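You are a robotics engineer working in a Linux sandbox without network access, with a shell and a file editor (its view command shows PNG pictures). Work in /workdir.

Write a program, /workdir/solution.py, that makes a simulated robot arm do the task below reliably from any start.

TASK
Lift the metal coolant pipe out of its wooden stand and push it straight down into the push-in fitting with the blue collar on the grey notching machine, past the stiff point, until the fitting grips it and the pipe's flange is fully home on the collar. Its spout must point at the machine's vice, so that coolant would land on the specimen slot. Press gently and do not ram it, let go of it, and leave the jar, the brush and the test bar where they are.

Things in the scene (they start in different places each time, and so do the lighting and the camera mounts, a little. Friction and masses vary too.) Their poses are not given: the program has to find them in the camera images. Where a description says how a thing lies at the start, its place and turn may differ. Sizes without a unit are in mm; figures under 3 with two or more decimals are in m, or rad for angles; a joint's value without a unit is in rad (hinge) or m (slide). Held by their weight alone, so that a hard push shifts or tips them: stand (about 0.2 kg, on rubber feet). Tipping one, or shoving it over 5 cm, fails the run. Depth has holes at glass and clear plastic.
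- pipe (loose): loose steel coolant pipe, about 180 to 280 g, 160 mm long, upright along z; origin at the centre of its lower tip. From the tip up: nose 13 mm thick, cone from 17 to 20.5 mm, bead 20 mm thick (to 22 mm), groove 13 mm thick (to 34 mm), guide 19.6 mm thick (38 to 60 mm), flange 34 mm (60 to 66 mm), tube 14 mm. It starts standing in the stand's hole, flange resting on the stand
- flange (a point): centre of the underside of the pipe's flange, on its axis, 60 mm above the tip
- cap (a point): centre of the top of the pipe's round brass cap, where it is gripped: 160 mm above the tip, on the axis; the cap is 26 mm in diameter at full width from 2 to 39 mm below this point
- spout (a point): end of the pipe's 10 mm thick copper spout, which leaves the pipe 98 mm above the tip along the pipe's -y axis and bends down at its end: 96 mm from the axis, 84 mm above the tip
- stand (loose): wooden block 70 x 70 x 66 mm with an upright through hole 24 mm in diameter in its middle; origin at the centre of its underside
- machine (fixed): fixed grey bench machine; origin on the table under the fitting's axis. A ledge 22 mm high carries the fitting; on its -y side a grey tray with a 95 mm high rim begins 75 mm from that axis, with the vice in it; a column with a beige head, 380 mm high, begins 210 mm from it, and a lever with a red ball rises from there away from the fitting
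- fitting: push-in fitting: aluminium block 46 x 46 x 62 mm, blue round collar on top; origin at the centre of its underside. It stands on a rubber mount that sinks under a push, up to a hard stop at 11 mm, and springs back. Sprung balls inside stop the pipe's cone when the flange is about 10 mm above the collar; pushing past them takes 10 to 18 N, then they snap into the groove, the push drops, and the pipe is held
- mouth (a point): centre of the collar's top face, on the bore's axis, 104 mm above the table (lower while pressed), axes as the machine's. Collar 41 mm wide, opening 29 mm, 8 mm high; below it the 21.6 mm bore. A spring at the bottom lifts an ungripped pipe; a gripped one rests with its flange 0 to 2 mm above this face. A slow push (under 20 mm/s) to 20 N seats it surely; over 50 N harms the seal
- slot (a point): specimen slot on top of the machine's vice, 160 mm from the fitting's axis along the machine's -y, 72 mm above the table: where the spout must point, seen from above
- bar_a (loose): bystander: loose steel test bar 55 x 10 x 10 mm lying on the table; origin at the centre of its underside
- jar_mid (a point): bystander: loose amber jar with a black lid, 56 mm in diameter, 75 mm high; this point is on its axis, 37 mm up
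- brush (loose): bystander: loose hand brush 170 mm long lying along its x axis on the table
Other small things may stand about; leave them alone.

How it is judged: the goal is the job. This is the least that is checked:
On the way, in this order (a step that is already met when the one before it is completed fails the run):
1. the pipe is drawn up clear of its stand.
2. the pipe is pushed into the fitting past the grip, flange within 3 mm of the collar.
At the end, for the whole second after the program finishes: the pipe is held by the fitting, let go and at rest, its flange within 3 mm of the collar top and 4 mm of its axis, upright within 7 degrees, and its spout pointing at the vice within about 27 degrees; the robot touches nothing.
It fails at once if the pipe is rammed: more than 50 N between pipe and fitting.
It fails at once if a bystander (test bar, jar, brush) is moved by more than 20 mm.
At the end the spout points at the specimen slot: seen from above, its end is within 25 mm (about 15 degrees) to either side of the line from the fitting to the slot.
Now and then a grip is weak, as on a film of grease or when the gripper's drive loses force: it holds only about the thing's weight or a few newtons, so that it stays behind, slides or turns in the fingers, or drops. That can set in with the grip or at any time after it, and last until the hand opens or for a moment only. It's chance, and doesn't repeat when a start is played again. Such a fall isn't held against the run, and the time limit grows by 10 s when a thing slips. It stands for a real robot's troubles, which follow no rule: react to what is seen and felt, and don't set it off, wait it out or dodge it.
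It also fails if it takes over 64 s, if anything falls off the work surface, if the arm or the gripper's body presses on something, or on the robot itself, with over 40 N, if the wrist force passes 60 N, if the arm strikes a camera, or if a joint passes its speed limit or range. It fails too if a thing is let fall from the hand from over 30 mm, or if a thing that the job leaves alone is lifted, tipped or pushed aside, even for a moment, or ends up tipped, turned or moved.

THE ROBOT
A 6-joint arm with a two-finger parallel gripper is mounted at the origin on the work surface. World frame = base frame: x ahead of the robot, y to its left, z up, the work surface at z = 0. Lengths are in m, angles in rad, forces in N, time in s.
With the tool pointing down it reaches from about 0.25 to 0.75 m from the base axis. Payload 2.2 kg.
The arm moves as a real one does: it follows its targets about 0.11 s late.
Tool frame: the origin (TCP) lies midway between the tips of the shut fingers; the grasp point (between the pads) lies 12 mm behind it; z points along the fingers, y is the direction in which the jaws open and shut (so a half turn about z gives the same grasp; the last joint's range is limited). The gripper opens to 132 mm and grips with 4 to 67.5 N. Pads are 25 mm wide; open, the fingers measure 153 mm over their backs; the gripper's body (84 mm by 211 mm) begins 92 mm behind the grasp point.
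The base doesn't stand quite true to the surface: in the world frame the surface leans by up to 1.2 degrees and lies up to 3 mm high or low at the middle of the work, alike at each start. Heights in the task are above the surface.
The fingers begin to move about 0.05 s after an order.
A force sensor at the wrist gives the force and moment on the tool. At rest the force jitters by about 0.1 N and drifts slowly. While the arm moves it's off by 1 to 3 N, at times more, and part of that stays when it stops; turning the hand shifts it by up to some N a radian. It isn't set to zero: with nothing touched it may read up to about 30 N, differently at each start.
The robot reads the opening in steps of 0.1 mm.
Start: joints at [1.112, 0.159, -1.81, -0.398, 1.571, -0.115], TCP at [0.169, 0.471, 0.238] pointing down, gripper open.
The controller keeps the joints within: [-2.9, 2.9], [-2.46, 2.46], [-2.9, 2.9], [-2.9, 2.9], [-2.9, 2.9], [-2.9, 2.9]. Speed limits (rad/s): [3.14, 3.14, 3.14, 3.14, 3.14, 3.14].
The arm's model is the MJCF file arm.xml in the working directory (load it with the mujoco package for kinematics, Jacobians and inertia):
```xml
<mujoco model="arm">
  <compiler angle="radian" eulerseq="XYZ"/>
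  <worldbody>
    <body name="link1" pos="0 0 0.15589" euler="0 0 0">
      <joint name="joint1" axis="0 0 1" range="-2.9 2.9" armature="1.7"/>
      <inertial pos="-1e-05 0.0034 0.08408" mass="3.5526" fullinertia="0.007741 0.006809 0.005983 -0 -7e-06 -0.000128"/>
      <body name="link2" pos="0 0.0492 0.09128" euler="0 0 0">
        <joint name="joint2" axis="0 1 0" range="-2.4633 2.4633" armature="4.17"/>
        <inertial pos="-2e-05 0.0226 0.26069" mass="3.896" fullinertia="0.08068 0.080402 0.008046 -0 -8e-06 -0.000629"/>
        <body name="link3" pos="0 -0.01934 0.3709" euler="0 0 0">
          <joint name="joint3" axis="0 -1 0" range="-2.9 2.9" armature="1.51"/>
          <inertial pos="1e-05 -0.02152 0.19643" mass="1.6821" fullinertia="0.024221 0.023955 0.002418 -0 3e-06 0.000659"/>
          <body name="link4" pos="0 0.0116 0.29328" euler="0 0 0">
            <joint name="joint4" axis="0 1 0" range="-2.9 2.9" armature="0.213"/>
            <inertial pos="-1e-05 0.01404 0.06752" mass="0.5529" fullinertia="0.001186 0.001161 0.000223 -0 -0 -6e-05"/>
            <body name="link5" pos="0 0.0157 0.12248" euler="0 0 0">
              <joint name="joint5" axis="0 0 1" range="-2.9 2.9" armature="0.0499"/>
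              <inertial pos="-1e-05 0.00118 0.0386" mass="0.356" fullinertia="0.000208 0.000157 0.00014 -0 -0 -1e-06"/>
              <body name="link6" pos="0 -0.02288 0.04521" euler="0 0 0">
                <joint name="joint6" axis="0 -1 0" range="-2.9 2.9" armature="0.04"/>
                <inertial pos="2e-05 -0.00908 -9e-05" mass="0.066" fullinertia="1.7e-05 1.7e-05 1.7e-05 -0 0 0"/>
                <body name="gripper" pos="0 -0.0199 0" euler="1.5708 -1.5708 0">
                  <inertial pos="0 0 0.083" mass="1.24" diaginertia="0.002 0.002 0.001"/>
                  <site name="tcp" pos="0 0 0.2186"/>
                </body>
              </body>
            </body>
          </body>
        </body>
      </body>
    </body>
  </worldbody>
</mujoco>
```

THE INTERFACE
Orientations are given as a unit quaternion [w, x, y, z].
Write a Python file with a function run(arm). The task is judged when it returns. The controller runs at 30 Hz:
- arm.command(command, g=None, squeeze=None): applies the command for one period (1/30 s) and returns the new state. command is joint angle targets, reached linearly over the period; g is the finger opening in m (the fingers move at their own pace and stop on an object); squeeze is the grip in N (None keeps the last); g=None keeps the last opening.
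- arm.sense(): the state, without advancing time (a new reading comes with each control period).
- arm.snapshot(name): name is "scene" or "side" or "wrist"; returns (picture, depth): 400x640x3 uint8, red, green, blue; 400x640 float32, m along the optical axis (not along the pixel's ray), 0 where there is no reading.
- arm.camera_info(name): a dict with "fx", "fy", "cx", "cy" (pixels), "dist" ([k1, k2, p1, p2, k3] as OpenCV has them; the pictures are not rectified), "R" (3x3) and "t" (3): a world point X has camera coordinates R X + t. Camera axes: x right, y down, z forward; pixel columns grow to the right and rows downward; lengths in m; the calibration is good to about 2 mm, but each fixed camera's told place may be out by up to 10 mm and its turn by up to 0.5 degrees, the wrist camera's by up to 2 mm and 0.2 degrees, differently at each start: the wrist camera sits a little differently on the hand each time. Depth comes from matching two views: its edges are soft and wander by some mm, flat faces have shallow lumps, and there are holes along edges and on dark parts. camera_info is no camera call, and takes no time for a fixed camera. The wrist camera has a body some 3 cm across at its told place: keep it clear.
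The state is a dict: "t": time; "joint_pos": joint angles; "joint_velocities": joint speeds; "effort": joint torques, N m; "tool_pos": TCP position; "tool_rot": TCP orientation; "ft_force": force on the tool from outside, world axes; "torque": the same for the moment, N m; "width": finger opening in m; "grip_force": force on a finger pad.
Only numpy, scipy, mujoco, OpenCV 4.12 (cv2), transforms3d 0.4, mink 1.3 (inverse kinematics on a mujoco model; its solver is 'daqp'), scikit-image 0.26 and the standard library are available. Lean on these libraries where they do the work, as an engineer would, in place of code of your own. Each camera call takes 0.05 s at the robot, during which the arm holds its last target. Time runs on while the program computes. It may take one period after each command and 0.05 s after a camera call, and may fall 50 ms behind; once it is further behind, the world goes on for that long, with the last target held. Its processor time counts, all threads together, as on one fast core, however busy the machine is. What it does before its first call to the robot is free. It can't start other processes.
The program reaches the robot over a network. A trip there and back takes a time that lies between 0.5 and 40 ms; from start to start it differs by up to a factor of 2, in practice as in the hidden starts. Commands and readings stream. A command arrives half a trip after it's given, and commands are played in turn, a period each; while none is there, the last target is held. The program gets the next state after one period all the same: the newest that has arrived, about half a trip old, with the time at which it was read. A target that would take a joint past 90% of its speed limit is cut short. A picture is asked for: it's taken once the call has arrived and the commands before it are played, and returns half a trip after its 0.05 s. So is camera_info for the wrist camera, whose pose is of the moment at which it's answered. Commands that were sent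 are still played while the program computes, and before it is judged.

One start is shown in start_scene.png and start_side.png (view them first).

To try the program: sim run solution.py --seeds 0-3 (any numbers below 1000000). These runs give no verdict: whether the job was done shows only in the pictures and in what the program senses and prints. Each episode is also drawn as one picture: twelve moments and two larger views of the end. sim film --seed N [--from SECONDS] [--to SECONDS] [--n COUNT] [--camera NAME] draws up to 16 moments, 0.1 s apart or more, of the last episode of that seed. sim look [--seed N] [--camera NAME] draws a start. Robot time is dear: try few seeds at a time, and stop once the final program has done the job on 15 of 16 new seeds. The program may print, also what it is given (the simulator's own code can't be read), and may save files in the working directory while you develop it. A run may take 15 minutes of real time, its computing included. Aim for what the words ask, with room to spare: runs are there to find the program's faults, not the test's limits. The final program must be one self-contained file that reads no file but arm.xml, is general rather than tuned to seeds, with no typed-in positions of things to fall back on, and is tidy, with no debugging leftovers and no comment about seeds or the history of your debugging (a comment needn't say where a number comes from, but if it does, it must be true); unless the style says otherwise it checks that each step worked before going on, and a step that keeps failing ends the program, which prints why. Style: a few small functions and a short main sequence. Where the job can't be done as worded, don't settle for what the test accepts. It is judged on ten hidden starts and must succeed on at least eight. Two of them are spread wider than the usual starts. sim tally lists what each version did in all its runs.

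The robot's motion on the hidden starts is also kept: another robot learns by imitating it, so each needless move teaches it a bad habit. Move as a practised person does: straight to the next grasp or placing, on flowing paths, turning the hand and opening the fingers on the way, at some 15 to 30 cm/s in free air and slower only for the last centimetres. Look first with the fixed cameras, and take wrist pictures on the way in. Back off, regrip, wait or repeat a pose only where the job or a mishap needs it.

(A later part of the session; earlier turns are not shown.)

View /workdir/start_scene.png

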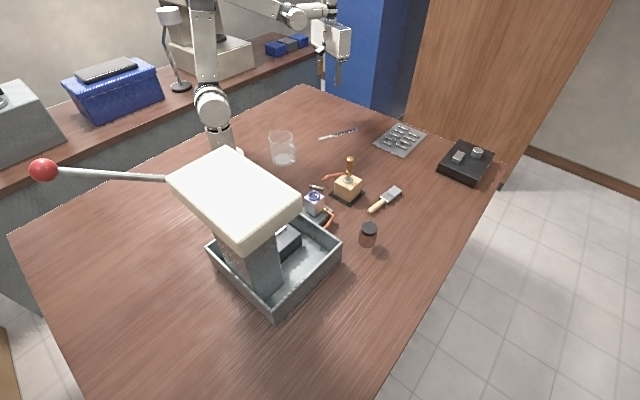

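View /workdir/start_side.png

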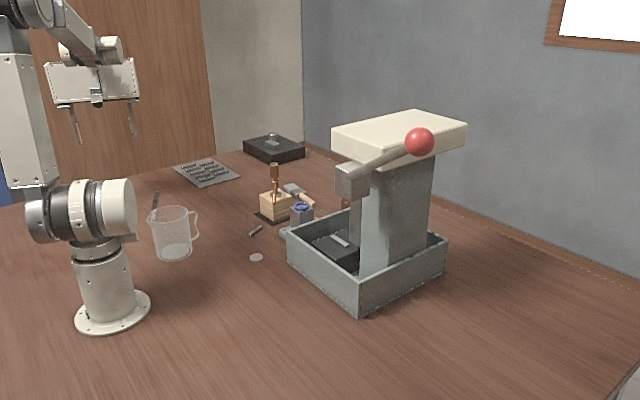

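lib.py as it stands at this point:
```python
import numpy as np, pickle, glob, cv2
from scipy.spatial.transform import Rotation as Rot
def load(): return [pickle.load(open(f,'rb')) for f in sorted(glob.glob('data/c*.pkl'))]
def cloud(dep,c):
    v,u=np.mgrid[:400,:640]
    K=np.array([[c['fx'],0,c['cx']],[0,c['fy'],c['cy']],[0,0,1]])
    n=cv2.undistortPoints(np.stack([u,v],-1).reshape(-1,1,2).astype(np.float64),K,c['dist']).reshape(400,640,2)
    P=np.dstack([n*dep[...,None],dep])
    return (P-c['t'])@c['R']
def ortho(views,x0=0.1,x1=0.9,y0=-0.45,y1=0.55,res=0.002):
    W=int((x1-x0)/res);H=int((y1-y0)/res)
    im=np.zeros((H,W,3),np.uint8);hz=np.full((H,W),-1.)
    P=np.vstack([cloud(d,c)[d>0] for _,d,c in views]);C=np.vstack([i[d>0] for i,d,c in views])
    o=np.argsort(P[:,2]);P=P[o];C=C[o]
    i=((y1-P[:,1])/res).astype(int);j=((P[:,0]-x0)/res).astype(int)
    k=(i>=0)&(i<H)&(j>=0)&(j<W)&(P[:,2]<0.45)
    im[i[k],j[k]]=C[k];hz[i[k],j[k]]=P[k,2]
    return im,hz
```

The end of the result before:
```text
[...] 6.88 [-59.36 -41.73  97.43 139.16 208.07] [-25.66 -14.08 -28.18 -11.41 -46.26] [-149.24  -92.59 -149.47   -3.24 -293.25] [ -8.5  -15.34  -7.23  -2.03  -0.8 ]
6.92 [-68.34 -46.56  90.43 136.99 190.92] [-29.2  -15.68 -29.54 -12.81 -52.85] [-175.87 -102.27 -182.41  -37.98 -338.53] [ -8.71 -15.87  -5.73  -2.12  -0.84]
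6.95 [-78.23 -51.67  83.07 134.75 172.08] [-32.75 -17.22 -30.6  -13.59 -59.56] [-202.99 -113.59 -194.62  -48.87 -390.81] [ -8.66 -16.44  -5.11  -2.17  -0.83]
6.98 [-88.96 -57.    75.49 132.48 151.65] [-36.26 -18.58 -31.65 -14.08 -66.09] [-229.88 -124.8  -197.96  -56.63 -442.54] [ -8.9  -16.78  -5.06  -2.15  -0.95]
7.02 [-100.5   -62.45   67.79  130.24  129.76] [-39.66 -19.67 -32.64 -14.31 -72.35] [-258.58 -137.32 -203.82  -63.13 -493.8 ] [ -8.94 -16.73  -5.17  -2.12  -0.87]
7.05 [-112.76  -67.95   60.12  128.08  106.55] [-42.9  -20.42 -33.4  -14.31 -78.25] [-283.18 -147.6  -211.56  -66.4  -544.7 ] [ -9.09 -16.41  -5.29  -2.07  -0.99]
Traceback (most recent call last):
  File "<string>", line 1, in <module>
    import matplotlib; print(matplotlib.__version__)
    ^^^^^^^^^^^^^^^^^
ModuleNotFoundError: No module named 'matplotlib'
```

```bash
cd /workdir; python -c "import scipy;print(scipy.__version__)"; cat > solution.py <<'E'
"""Move the coolant pipe from its stand into the push-in fitting, spout towards the vice.

Poses are 4x4 matrices in the table frame, whose z is the height above the work surface.
"""
from collections import namedtuple

import cv2
import mink
import mujoco
import numpy as np
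from numpy.linalg import inv, norm
from scipy.ndimage import convolve1d
from scipy.optimize import least_squares
from scipy.spatial import cKDTree
from scipy.spatial.transform import Rotation

DT = 1 / 30
FAST, NEAR, CREEP = 0.28, 0.10, 0.016          # m/s: free air, last centimetres, pressing
TURN_RATE = 1.2                                # rad/s
OPENING, SQUEEZE, PUSH = 0.06, 55.0, 23.0      # m, N, N

# The pipe, from its tip up: cylinders (radius, from, to) and the spout's centre line.
BARREL = [(0.0065, 0.0, 0.06), (0.0098, 0.038, 0.06), (0.017, 0.06, 0.066),
          (0.007, 0.066, 0.121), (0.013, 0.121, 0.16)]
SPOUT = np.array([[0, 0, 0.098], [0, -0.08, 0.098], [0, -0.096, 0.084]])
FLANGE, CAP = 0.06, 0.16
GRIP_POINT, PAD_SETBACK = 0.138, 0.012
STAND_TOP, MOUTH, RIM_TOP, RIM_AWAY = 0.066, 0.104, 0.095, 0.079

View = namedtuple("View", "points colours eye")

cv2.setNumThreads(1)
MODEL = mujoco.MjModel.from_xml_path("arm.xml")


class Failure(Exception):
    """The job cannot go on."""


# ---------------------------------------------------------------- geometry

def pose(position=(0, 0, 0), turn=(0, 0, 0)):
    matrix = np.eye(4)
    matrix[:3, :3] = Rotation.from_rotvec(turn).as_matrix()
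    matrix[:3, 3] = position
    return matrix


def upright(xy, z, yaw):
    return pose([xy[0], xy[1], z], [0, 0, yaw])


def raised(frame, height):
    return pose([0, 0, height]) @ frame


def apply(frame, points):
    return points @ frame[:3, :3].T + frame[:3, 3]


def yaw_of(frame):
    return np.arctan2(frame[1, 0], frame[0, 0])


def turn_between(a, b):
    return Rotation.from_matrix(b[:3, :3] @ a[:3, :3].T).as_rotvec()


GRASP = pose([0, 0, GRIP_POINT - PAD_SETBACK], [np.pi, 0, 0])     # the hand in the pipe's frame


# ---------------------------------------------------------------- the robot

class Robot:
    def __init__(self, arm):
        self.arm = arm
        self.state = arm.sense()
        self.table = np.eye(4)                  # base frame -> table frame
        self.joints = mink.Configuration(MODEL, self.state["joint_pos"])
        self.task = mink.FrameTask("tcp", "site", position_cost=1.0, orientation_cost=1.0)
        self.limits = [mink.ConfigurationLimit(MODEL, min_distance_from_limits=0.05)]
        self.rays, self.mounts = {}, {}
        for name in ("wrist", "scene", "side"):
            self.calibrate(name, arm.camera_info(name))
        self.mounts["wrist"] = inv(self.hand) @ self.mounts["wrist"]

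    def calibrate(self, name, info):
        lens = np.array([[info["fx"], 0, info["cx"]], [0, info["fy"], info["cy"]], [0, 0, 1]])
        pixels = np.mgrid[:400, :640][::-1].reshape(2, -1).T.astype(np.float32)
        rays = cv2.undistortPoints(pixels[:, None], lens, np.asarray(info["dist"]))[:, 0]
        self.rays[name] = np.c_[rays, np.ones(len(rays))]
        self.mounts[name] = inv(pose(info["t"], Rotation.from_matrix(info["R"]).as_rotvec()))

    @property
    def hand(self):
        turn = Rotation.from_quat(self.state["tool_rot"], scalar_first=True).as_rotvec()
        return self.table @ pose(self.state["tool_pos"], turn)

    @property
    def target(self):
        return self.table @ self.joints.get_transform_frame_to_world("tcp", "site").as_matrix()

    def step(self, goal, opening=None):
        self.task.set_target(mink.SE3.from_matrix(inv(self.table) @ goal))
        for _ in range(3):
            change = mink.solve_ik(self.joints, [self.task], 1.0, "daqp", 1e-6, limits=self.limits)
            self.joints.integrate_inplace(change, 1.0)
        if norm(self.target[:3, 3] - goal[:3, 3]) > 0.005:
            raise Failure("the way leads out of the arm's reach")
        self.state = self.arm.command(self.joints.q, opening, SQUEEZE)

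    def path(self, legs):
        """One pose per period along the (pose, speed) legs, corners and ends rounded off."""
        start = self.target
        knots = np.array([[*p[:3, 3], *turn_between(start, p)] for p in [start] + [p for p, _ in legs]])
        steps = np.diff(knots, axis=0)
        spans = np.maximum(norm(steps[:, :3], axis=1) / [speed for _, speed in legs],
                           norm(steps[:, 3:], axis=1) / TURN_RATE)
        times = np.r_[0, np.cumsum(spans)]
        clock = np.arange(-5 * DT, times[-1] + 6 * DT, DT)
        track = np.array([np.interp(clock, times, k) for k in knots.T]).T
        track = convolve1d(track, np.hanning(13) / np.hanning(13).sum(), axis=0, mode="nearest")
        return [pose(k[:3], k[3:]) @ pose(-start[:3, 3]) @ start for k in track[1:]]

    def move(self, *legs, opening=None):
        for goal in self.path(legs):
            self.step(goal, opening)

    def look(self, name="wrist"):
        """A coloured point cloud from one camera."""
        before, then = self.hand, self.state["t"]
        picture, depth = self.arm.snapshot(name)
        self.state = self.arm.sense()
        eye = self.mounts[name]
        if name == "wrist":
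            back = min(1.0, 0.05 / max(self.state["t"] - then, DT))
            hand = self.hand
            hand[:3, 3] += back * (before[:3, 3] - hand[:3, 3])
            hand[:3, :3] = pose(turn=back * turn_between(hand, before))[:3, :3] @ hand[:3, :3]
            eye = hand @ eye
        seen = depth.ravel() > 0
        points = apply(eye, self.rays[name][seen] * depth.reshape(-1, 1)[seen])
        return View(points, picture.reshape(-1, 3)[seen], eye)


# ---------------------------------------------------------------- seeing

def select(view, keep):
    return View(view.points[keep], view.colours[keep], view.eye)


def moved(view, frame):
    return View(apply(frame, view.points), view.colours, frame @ view.eye)


def within_reach(view):
    x, y, z = view.points.T
    return select(view, (x > 0.1) & (x * x + y * y < 0.85 ** 2) & (abs(z - 0.11) < 0.15))


def layer(view, low, high, centre=None, radius=None):
    view = select(view, (view.points[:, 2] > low) & (view.points[:, 2] < high))
    return view if centre is None else select(view, norm(view.points[:, :2] - centre, axis=1) < radius)


def levelling(view):
    """The small motion that puts the work surface of a view at z = 0."""
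    points = layer(view, -0.03, 0.03).points[::10]
    middle = np.r_[points[:, :2].mean(axis=0), np.median(points[:, 2])]
    rows = np.c_[points[:, :2] - middle[:2], np.ones(len(points))]
    plane = np.array([0, 0, middle[2]])
    for band in (0.012, 0.005, 0.003):
        flat = abs(rows @ plane - points[:, 2]) < band
        plane = np.linalg.lstsq(rows[flat], points[flat, 2], rcond=None)[0]
    return pose([*middle[:2], 0], [-plane[1], plane[0], 0]) @ pose([*-middle[:2], -plane[2]])


def densest(points, radius, least):
    """Centre (x, y) of the densest clump of points, or None."""
    if len(points) < least:
        return None
    tree = cKDTree(points[:, :2])
    seeds = points[::len(points) // 200 + 1, :2]
    clump = max(tree.query_ball_point(seeds, radius), key=len)
    return points[clump, :2].mean(axis=0) if len(clump) >= least else None


def is_brassy(view):
    red, green, blue = view.colours.T.astype(float)
    return (red > 1.5 * blue) & (green > 0.6 * red) & (green > 1.2 * blue)


def blueness(view):
    red, green, blue = view.colours.T.astype(float)
    return (blue - (red + green) / 2) / (blue + 10)


def pipe_distance(points):
    """Signed distance of points, given in the pipe's frame, from its surface."""
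    radial = np.hypot(points[:, 0], points[:, 1])
    parts = []
    for radius, low, high in BARREL:
        out, over = radial - radius, abs(points[:, 2] - (low + high) / 2) - (high - low) / 2
        parts.append(np.hypot(np.maximum(out, 0), np.maximum(over, 0)) + np.minimum(np.maximum(out, over), 0))
    for a, b in zip(SPOUT, SPOUT[1:]):
        along = np.clip((points - a) @ (b - a) / norm(b - a) ** 2, 0, 1)
        parts.append(norm(points - a - along[:, None] * (b - a), axis=1) - 0.005)
    return np.min(parts, axis=0)


def fit_pipe(points, guess, free=(0, 1, 2, 3, 4, 5)):
    """Fit the pipe's shape to points; free picks among its shifts and turns about the grip point.

    Returns the pose and the points that lie on it, in the pipe's frame.
    """
    def placed(values):
        change = np.zeros(6)
        change[list(free)] = values
        return guess @ pose(change[:3] + [0, 0, GRIP_POINT], 10 * change[3:]) @ pose([0, 0, -GRIP_POINT])

    values = np.zeros(len(free))
    for gate, scale in ((0.03, 0.004), (0.004, 0.001)):
        near = points[pipe_distance(apply(inv(placed(values)), points)) < gate]
        near = near[::len(near) // 700 + 1]
        if len(near) >= 20:
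            values = least_squares(lambda v: pipe_distance(apply(inv(placed(v)), near)), values, loss="cauchy",
                                   f_scale=scale, x_scale=0.005, ftol=1e-3, max_nfev=15).x
    local = apply(inv(placed(values)), points)
    return placed(values), local[abs(pipe_distance(local)) < 0.003]


def find_standing_pipe(view, tip, near=None):
    """Pose of the pipe where it stands upright with its tip at about the given height, or None."""
    band = layer(view, tip + 0.12, tip + CAP + 0.02, near, 0.05)
    axis = densest(band.points[is_brassy(band)], 0.02, 12)
    if axis is None:
        return None
    offsets = layer(view, tip + 0.083, tip + 0.118, axis, 0.09).points[:, :2] - axis
    offsets = offsets[norm(offsets, axis=1) > 0.04]
    spout = densest(offsets / norm(offsets, axis=1)[:, None], 0.2, 4)
    if spout is None:
        return None
    points = layer(view, tip + FLANGE + 0.003, tip + CAP + 0.02, axis, 0.11).points
    return fit_pipe(points, upright(axis, tip, np.arctan2(spout[0], -spout[1])), free=(0, 1, 2, 5))[0]


def find_machine_yaw(view, axis):
    """The machine's turn, from the tray's rim where it passes the fitting."""
    offsets = layer(view, RIM_TOP - 0.012, RIM_TOP + 0.005, axis, 0.15).points[:, :2] - axis
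    yaws = np.radians(np.arange(-180, 180, 0.5))
    ahead = offsets[::len(offsets) // 600 + 1] @ [np.sin(yaws), -np.cos(yaws)]
    return yaws[np.argmax(np.exp(-((ahead - RIM_AWAY) / 0.006) ** 2).sum(axis=0))]


def find_fitting(view, near):
    """Pose of the fitting's mouth from a wrist view, or None."""
    around = layer(view, MOUTH - 0.025, MOUTH + 0.008, near, 0.06)
    if len(around.points) < 100:
        return None
    blue = blueness(around)
    points = around.points[blue > max(0.15, 0.6 * np.percentile(blue, 98))]
    if len(points) < 60:
        return None
    # The collar's walls are blue too, so its outline is centred at half its height.
    eye = view.eye[:3, 3]
    flat = (eye + (points - eye) * ((MOUTH - 0.004 - eye[2]) / (points[:, 2:] - eye[2])))[:, :2]
    fits = [least_squares(lambda c: norm(flat - c, axis=1) - 0.0175, start, loss="soft_l1", f_scale=0.004)
            for start in (near, flat.mean(axis=0) - 0.01 * view.eye[:2, 1] * -1)]
    axis = min(fits, key=lambda fit: fit.cost).x
    return upright(axis, MOUTH, find_machine_yaw(view, axis))


def clear_of_hand(view, robot):
    """A wrist view without the gripper's own fingers and body."""
    x, y, z = apply(robot.mounts["wrist"] @ inv(view.eye), view.points).T
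    finger = (z < 0.006) & (abs(x) < 0.025) & (abs(y) > robot.state["width"] / 2 - 0.003)
    return select(view, ~finger & (z > -0.06))


def survey(robot):
    """Rough poses of the pipe and the fitting's mouth, from the fixed cameras."""
    views = [within_reach(robot.look(name)) for name in ("scene", "side")]
    views = [layer(moved(view, levelling(view)), 0.05, 0.2) for view in views]
    pipes = [find_standing_pipe(view, STAND_TOP - FLANGE) for view in views]
    found = [pipe for pipe in pipes if pipe is not None]
    if not found:
        raise Failure("the fixed cameras show no pipe in a stand")
    axis = np.mean([pipe[:2, 3] for pipe in found], axis=0)
    # Each camera's told place is a little out: make them agree on the pipe.
    views = [view if pipe is None else moved(view, upright(axis - pipe[:2, 3], 0, 0))
             for view, pipe in zip(views, pipes)]
    both = View(np.vstack([v.points for v in views]), np.vstack([v.colours for v in views]), None)
    band = layer(both, MOUTH - 0.015, MOUTH + 0.01)
    blue = blueness(band)
    collar = densest(band.points[blue > max(0.12, 0.6 * np.sort(blue)[-5])], 0.04, 8)
    if collar is None:
        raise Failure("the fixed cameras show no blue collar")
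    return upright(axis, STAND_TOP - FLANGE, yaw_of(found[0])), upright(collar, MOUTH, find_machine_yaw(both, collar))
E
cat > t6.py <<'E'
from lib import *
import solution as S, time
np.set_printoptions(precision=2,suppress=True,linewidth=200)
class Fake:
    def __init__(s,d): s.d=d;s.st=d['state']
    def sense(s): return s.st
    def camera_info(s,n): return s.d[n][2]
    def snapshot(s,n): return s.d[n][:2]
def show(T): return T[:3,3]*1e3,np.degrees(Rot.from_matrix(T[:3,:3]).as_rotvec())
if __name__=='__main__':
  D=load()
  for k,d in enumerate(D):
    t=time.process_time();r=S.Robot(Fake(d));t1=time.process_time();p,f=S.survey(r);print(k,*show(p),*show(f),round(t1-t,3),round(time.process_time()-t1,3))
  for k,f in zip((0,1,9),sorted(glob.glob('data/e*.pkl'))):
    L,p=pickle.load(open(f,'rb'));a=Fake(dict(D[k]));r=S.Robot(a);pipe,fit=S.survey(r)
    for n,im,dep,c,s0,s1,s2 in p:
        r.state=s0;a.st=s1;a.d['wrist']=(im,dep,c);t=time.process_time();v=r.look()
        if n=='hov0': r.table=S.levelling(S.within_reach(v));v=S.moved(v,r.table)
        v=S.clear_of_hand(v,r)
        if n in('hov0','hover','open','grip'):
            q=S.find_standing_pipe(v,0.006,pipe[:2,3]);print(n,*show(q),end=' ')
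            if n=='hov0': print('guess fit',(fit[:2,3]+q[:2,3]-pipe[:2,3])*1e3,end=' ')
            if n=='grip':print(*show(S.GRASP@np.linalg.inv(r.hand)@q))
        else:
            g=r.hand@np.linalg.inv(S.GRASP)
            q,on=S.fit_pipe(S.layer(v,0.12,1,g[:2,3],0.12).points,g);print(n,*show(np.linalg.inv(g)@q),len(on),end=' ')
            if n!='lift': print(*show(S.find_fitting(v,fit[:2,3])),end=' ')
        print(round(time.process_time()-t,3))
E
OMP_NUM_THREADS=1 python t6.py
```

```text
1.16.1
0 [583.37 297.49   6.  ] [  0.     0.   -37.85] [468.87 -83.07 104.  ] [  0.    0.  -13.5] 0.146 0.159
1 [407.9  302.12   6.  ] [  0.     0.   -19.62] [454.42 -32.23 104.  ] [ 0.   0.  13.5] 0.131 0.149
2 [450.34 327.34   6.  ] [  0.     0.   -70.14] [606.71 -85.65 104.  ] [  0.   0. -12.] 0.119 0.126
3 [514.3  165.06   6.  ] [  0.     0.   -32.28] [538.39 -23.05 104.  ] [ 0.  0. -3.] 0.113 0.126
4 [478.9  120.05   6.  ] [  0.     0.   -34.23] [620.34  -1.43 104.  ] [  0.   0. -10.] 0.081 0.142
5 [503.39  65.8    6.  ] [  0.     0.   -60.29] [ 559.75 -148.86  104.  ] [ 0.   0.  -4.5] 0.098 0.103
6 [558.82 241.87   6.  ] [0.   0.   1.32] [528.8  -27.55 104.  ] [ 0.  0. -3.] 0.084 0.127
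7 [484.59 251.78   6.  ] [  0.     0.   -15.27] [ 438.03 -131.    104.  ] [ 0.  0. -7.] 0.088 0.096
8 [585.58 168.88   6.  ] [  0.     0.   -36.73] [ 462.98 -149.59  104.  ] [0.  0.  8.5] 0.097 0.106
9 [630.24 161.34   6.  ] [  0.    0.  -18.7] [ 606.67 -127.91  104.  ] [0. 0. 9.] 0.079 0.094
10 [451.06 253.66   6.  ] [ 0.    0.   -3.74] [ 535.94 -217.49  104.  ] [ 0.   0.  -8.5] 0.079 0.157
11 [553.09 164.38   6.  ] [  0.     0.   -35.46] [ 447.37 -210.14  104.  ] [  0.   0. -11.] 0.092 0.133
hov0 [580.5  294.39   5.96] [  0.     0.   -32.29] guess fit [466.   -86.17] 0.103
hover [580.95 294.3    5.97] [  0.     0.   -32.92] 0.072
open [581.27 296.5    6.03] [  0.     0.   -32.13] 0.108
grip [580.92 295.82   6.05] [  0.     0.   -32.42] [-1.31  0.37 -2.21] [ 0.09 -0.28  0.34]
0.099
lift [ 5.3   1.18 -2.26] [ 0.51 -3.   -1.21] 3406 0.062
near [ 6.51  1.26 -1.84] [ 0.65 -3.38 -1.7 ] 3397 [469.55 -77.49 104.  ] [  0.   0. -13.] 0.084
over [ 2.98  1.32 -2.09] [ 0.57 -2.04 -0.56] 3353 [469.47 -77.68 104.  ] [  0.   0. -13.] 0.08
hov0 [403.81 304.68   5.67] [  0.     0.   -13.95] guess fit [450.33 -29.67] 0.105
hover [403.89 304.74   5.68] [  0.     0.   -13.82] 0.066
open [404.55 305.31   5.35] [  0.     0.   -13.75] 0.101
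grip [404.73 306.28   5.61] [  0.     0.   -13.66] [-0.5   1.48 -2.27] [-0.13 -0.43  0.27]
0.102
lift [ 3.67  0.53 -2.65] [-0.44 -2.15 -1.12] 3293 0.083
near [ 6.45  0.94 -2.17] [-0.41 -3.18 -1.79] 3352 [452.14 -25.04 104.  ] [ 0.   0.  13.5] 0.098
over [ 5.09  0.93 -2.3 ] [-0.38 -2.6  -1.51] 3332 [452.15 -25.5  104.  ] [ 0.   0.  13.5] 0.108
hov0 [636.28 150.53   6.27] [  0.     0.   -17.05] guess fit [ 612.71 -138.72] 0.135
hover [636.17 150.21   6.23] [  0.    0.  -16.8] 0.095
open [636.34 150.86   6.27] [  0.     0.   -17.39] 0.116
grip [636.35 150.77   6.26] [  0.     0.   -17.61] [-0.32 -0.36 -2.23] [-0.18 -0.55 -0.15]
0.114
lift [ 4.15  0.02 -2.29] [ 0.25 -2.41 -1.35] 3324 0.079
near [ 4.91 -0.17 -2.04] [ 0.12 -2.66 -1.34] 3361 [ 610.23 -135.07  104.  ] [0.  0.  8.5] 0.118
over [ 6.1  -0.03 -2.11] [ 0.24 -3.18 -1.72] 3326 [ 610.12 -134.62  104.  ] [0.  0.  8.5] 0.115
```

```bash
cd /workdir; cat > t7.py <<'E'
from t6 import *
D=load();A=[];ims=[]
for k,f in zip((0,1,9),sorted(glob.glob('data/e*.pkl'))):
    L,p=pickle.load(open(f,'rb'));a=Fake(dict(D[k]));r=S.Robot(a);pipe,fit=S.survey(r)
    for n,im,dep,c,s0,s1,s2 in p:
        r.state=s0;a.st=s1;a.d['wrist']=(im,dep,c);v=r.look()
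        if n=='hov0': r.table=S.levelling(S.within_reach(v));v=S.moved(v,r.table)
        v=S.clear_of_hand(v,r)
        if n=='grip': inh=np.linalg.inv(r.hand)@S.find_standing_pipe(v,0.006,pipe[:2,3])
        if n in('lift','near','over'):
            Q=S.apply(np.linalg.inv(r.hand@inh),v.points);Q=Q[(np.hypot(Q[:,0],Q[:,1])<0.02)&(Q[:,0]>0)&(Q[:,2]>0.05)];A.append(Q)
            F=Q[abs(Q[:,2]-0.066)<0.0015];an=np.arctan2(F[:,1],F[:,0]);rr=np.hypot(F[:,0],F[:,1])
            print(np.array([rr[abs(an-x)<0.2].max() for x in np.arange(-1.2,1.3,.4)])*1e3)
        if n in('open',): ims.append(cv2.resize(im[185:285,255:345],None,fx=6,fy=6,interpolation=cv2.INTER_CUBIC))
Q=np.vstack(A);Q=Q[abs(Q[:,1])<0.005];rr=np.hypot(Q[:,0],Q[:,1])
for z in np.arange(0.064,0.162,0.003): m=abs(Q[:,2]-z)<0.0015;print(round(z*1e3),m.sum(),np.percentile(rr[m],[10,50,90])*1e3)
cv2.imwrite('m.png',np.hstack(ims)[...,::-1])
E
OMP_NUM_THREADS=1 python t7.py
```

View /workdir/m.png

```text
[16.39 17.11 17.21 17.3  16.45 15.78 15.57]
[16.43 17.1  17.22 16.76 16.52 16.04 15.91]
[16.28 16.98 17.22 17.34 16.39 15.46 15.63]
[16.78 17.03 17.3  16.47 16.07 15.   15.08]
[16.74 17.36 17.46 16.35 15.87 15.26 15.35]
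[16.88 17.23 17.76 16.77 16.22 15.26 15.5 ]
[16.38 16.89 17.14 16.38 16.42 15.92 15.61]
[16.84 16.43 16.4  16.63 16.56 15.86 15.78]
[16.23 16.61 16.64 16.41 16.29 16.26 15.47]
64 265 [ 8.67 12.72 16.33]
67 959 [ 7.76 11.57 15.59]
70 70 [7.15 7.46 7.87]
73 39 [7.25 7.61 8.  ]
76 33 [7.58 8.02 8.34]
79 27 [8.06 8.56 8.93]
82 18 [8.74 9.12 9.58]
85 23 [9.03 9.6  9.95]
88 43 [ 9.82 10.13 10.53]
91 52 [10.08 10.49 10.86]
94 82 [10.38 10.77 11.22]
97 104 [10.52 10.82 11.26]
100 109 [10.56 10.88 11.19]
103 123 [10.51 10.85 11.17]
106 212 [10.06 10.66 11.1 ]
109 107 [ 9.9  10.28 10.78]
112 49 [10.34 11.   11.33]
115 33 [11.01 11.36 11.69]
118 35 [11.55 11.94 12.33]
121 76 [12.2  12.51 12.78]
124 117 [12.48 12.83 13.09]
127 167 [12.54 12.91 13.22]
130 167 [12.54 12.89 13.2 ]
133 184 [12.5  12.87 13.2 ]
136 172 [12.55 12.89 13.22]
139 187 [12.59 12.94 13.28]
142 199 [12.63 12.92 13.3 ]
145 214 [12.63 12.91 13.3 ]
148 235 [12.53 12.88 13.32]
151 224 [12.52 12.89 13.26]
154 244 [12.54 12.83 13.21]
157 483 [11.08 12.51 13.1 ]
160 3089 [ 2.84  6.91 11.35]
```

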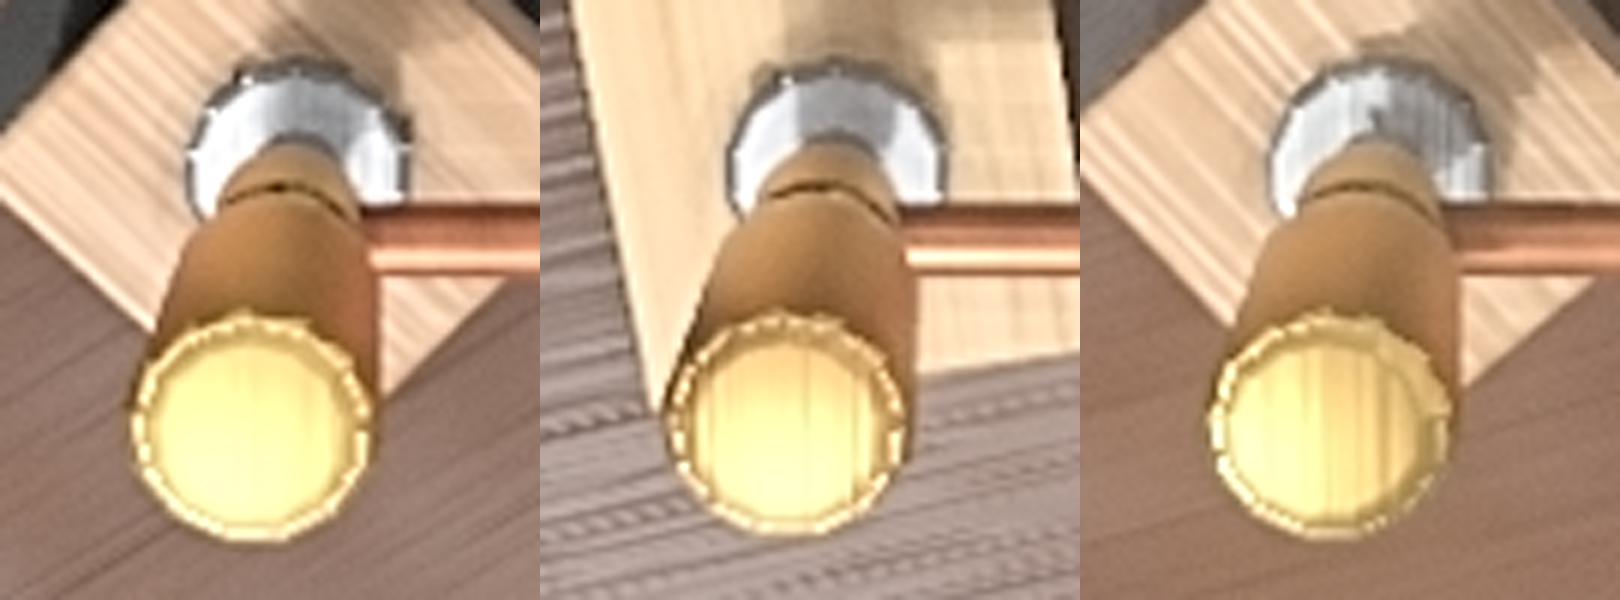

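```bash
cd /workdir; python - <<'E'
s=open('solution.py').read()
s=s.replace("(0.007, 0.066, 0.121), (0.013, 0.121, 0.16)]","(0.007, 0.066, 0.088), (0.011, 0.088, 0.121), (0.013, 0.121, 0.16)]")
s=s.replace("""    return points @ frame[:3, :3].T + frame[:3, 3]""","""    frame = frame.astype(points.dtype)
    return points @ frame[:3, :3].T + frame[:3, 3]""")
s=s.replace("np.c_[rays, np.ones(len(rays))]","np.insert(rays, 2, 1, axis=1)")
s=s.replace("""        seen = depth.ravel() > 0
        points = apply(eye, self.rays[name][seen] * depth.reshape(-1, 1)[seen])
        return View(points, picture.reshape(-1, 3)[seen], eye)
""","""        view = View(apply(eye, self.rays[name] * depth.reshape(-1, 1)), picture.reshape(-1, 3), eye)
        x, y, z = view.points.T
        return select(view, (depth.ravel() > 0) & (x > 0.1) & (x * x + y * y < 0.85 ** 2) & (abs(z - 0.14) < 0.18))
""")
s=s.replace("""def within_reach(view):
    x, y, z = view.points.T
    return select(view, (x > 0.1) & (x * x + y * y < 0.85 ** 2) & (abs(z - 0.11) < 0.15))


""","").replace("within_reach(robot.look(name))","robot.look(name)")
s=s.replace("View(view.points[keep], view.colours[keep], view.eye)","View(view.points.compress(keep, axis=0), view.colours.compress(keep, axis=0), view.eye)")
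s=s.replace("""    values = np.zeros(len(free))
""","""    points = points[np.unique(np.round(points / 0.0015).astype(int) @ [1, 2000, 4000000], return_index=True)[1]]
    points, values = points.astype(float), np.zeros(len(free))
""")
s=s.replace("near[::len(near) // 700 + 1]","near[::len(near) // 1000 + 1]")
s=s.replace("- 0.01 * view.eye[:2, 1] * -1","+ 0.01 * view.eye[:2, 1]")
open('solution.py','w').write(s)
E
sed -i 's/S.within_reach(v)/v/' t6.py t7.py; OMP_NUM_THREADS=1 python t6.py
```

```text
0 [584.13 297.82   6.  ] [  0.     0.   -37.01] [466.93 -82.99 104.  ] [  0.   0. -13.] 0.092 0.092
1 [406.86 303.87   6.  ] [  0.    0.  -18.7] [454.78 -31.8  104.  ] [ 0.  0. 13.] 0.108 0.083
2 [449.44 328.19   6.  ] [  0.     0.   -67.09] [606.71 -85.63 104.  ] [  0.   0. -12.] 0.088 0.084
3 [512.97 166.4    6.  ] [  0.     0.   -31.88] [538.49 -23.15 104.  ] [ 0.   0.  -2.5] 0.101 0.08
4 [478.42 120.54   6.  ] [  0.     0.   -33.44] [620.28  -1.45 104.  ] [  0.   0. -10.] 0.096 0.057
5 [503.11  66.9    6.  ] [  0.     0.   -59.85] [ 559.98 -149.14  104.  ] [ 0.   0.  -4.5] 0.085 0.075
6 [557.61 241.81   6.  ] [0.   0.   2.16] [528.72 -27.06 104.  ] [ 0.   0.  -3.5] 0.1 0.087
7 [483.6  252.08   6.  ] [  0.     0.   -14.24] [ 437.97 -131.12  104.  ] [ 0.   0.  -6.5] 0.104 0.086
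8 [586.94 169.07   6.  ] [  0.     0.   -36.64] [ 462.65 -149.54  104.  ] [0.  0.  8.5] 0.103 0.082
9 [630.06 161.59   6.  ] [  0.     0.   -18.29] [ 606.45 -127.99  104.  ] [0. 0. 9.] 0.1 0.076
10 [450.99 253.69   6.  ] [ 0.    0.   -3.64] [ 535.91 -217.09  104.  ] [ 0.  0. -9.] 0.105 0.072
11 [553.62 163.23   6.  ] [  0.     0.   -34.37] [ 446.39 -209.81  104.  ] [  0.   0. -11.] 0.106 0.071
hov0 [580.55 294.39   5.98] [  0.    0.  -32.4] guess fit [463.35 -86.42] 0.07
hover [581.03 294.31   5.92] [  0.     0.   -32.97] 0.049
open [580.99 296.28   5.91] [  0.     0.   -32.01] 0.076
grip [580.76 295.8    5.89] [  0.     0.   -32.23] [-1.44  0.27 -2.37] [ 0.09 -0.28  0.53]
0.083
lift [-0.55  1.33 -2.43] [ 0.65 -0.7   0.6 ] 1901 0.043
near [ 0.1   1.91 -1.98] [ 0.79 -0.9   0.45] 1882 [469.55 -77.49 104.  ] [  0.   0. -13.] 0.074
over [-0.44  1.86 -1.98] [ 0.77 -0.68  0.55] 1868 [469.47 -77.68 104.  ] [  0.   0. -13.] 0.068
hov0 [403.68 304.74   5.72] [  0.     0.   -13.73] guess fit [451.61 -30.94] 0.083
hover [403.73 304.7    5.7 ] [  0.     0.   -13.85] 0.061
open [404.4  305.08   5.44] [  0.     0.   -13.73] 0.089
grip [404.67 306.07   5.61] [  0.    0.  -13.5] [-0.51  1.26 -2.27] [-0.13 -0.43  0.43]
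0.085
lift [ 1.31  0.88 -2.7 ] [-0.37 -1.22 -0.3 ] 1900 0.05
near [ 0.55  1.21 -2.26] [-0.24 -0.91  0.01] 1870 [452.14 -25.04 104.  ] [ 0.   0.  13.5] 0.075
over [ 0.76  1.21 -2.31] [-0.18 -0.92 -0.15] 1848 [452.15 -25.5  104.  ] [ 0.   0.  13.5] 0.076
hov0 [636.2  150.6    6.19] [  0.     0.   -16.91] guess fit [ 612.59 -138.97] 0.068
hover [636.19 150.25   6.11] [  0.     0.   -16.68] 0.061
open [636.24 151.05   6.18] [  0.    0.  -17.1] 0.092
grip [636.16 150.55   6.15] [  0.     0.   -17.39] [-0.44 -0.63 -2.34] [-0.18 -0.55  0.07]
0.089
lift [ 0.46 -0.07 -2.39] [ 0.22 -0.98 -0.2 ] 1847 0.058
near [ 0.55  0.33 -2.16] [ 0.24 -0.96  0.05] 1868 [ 610.23 -135.07  104.  ] [0.  0.  8.5] 0.072
over [-0.28  0.43 -2.25] [ 0.36 -0.67  0.18] 1869 [ 610.12 -134.62  104.  ] [0.  0.  8.5] 0.07
```

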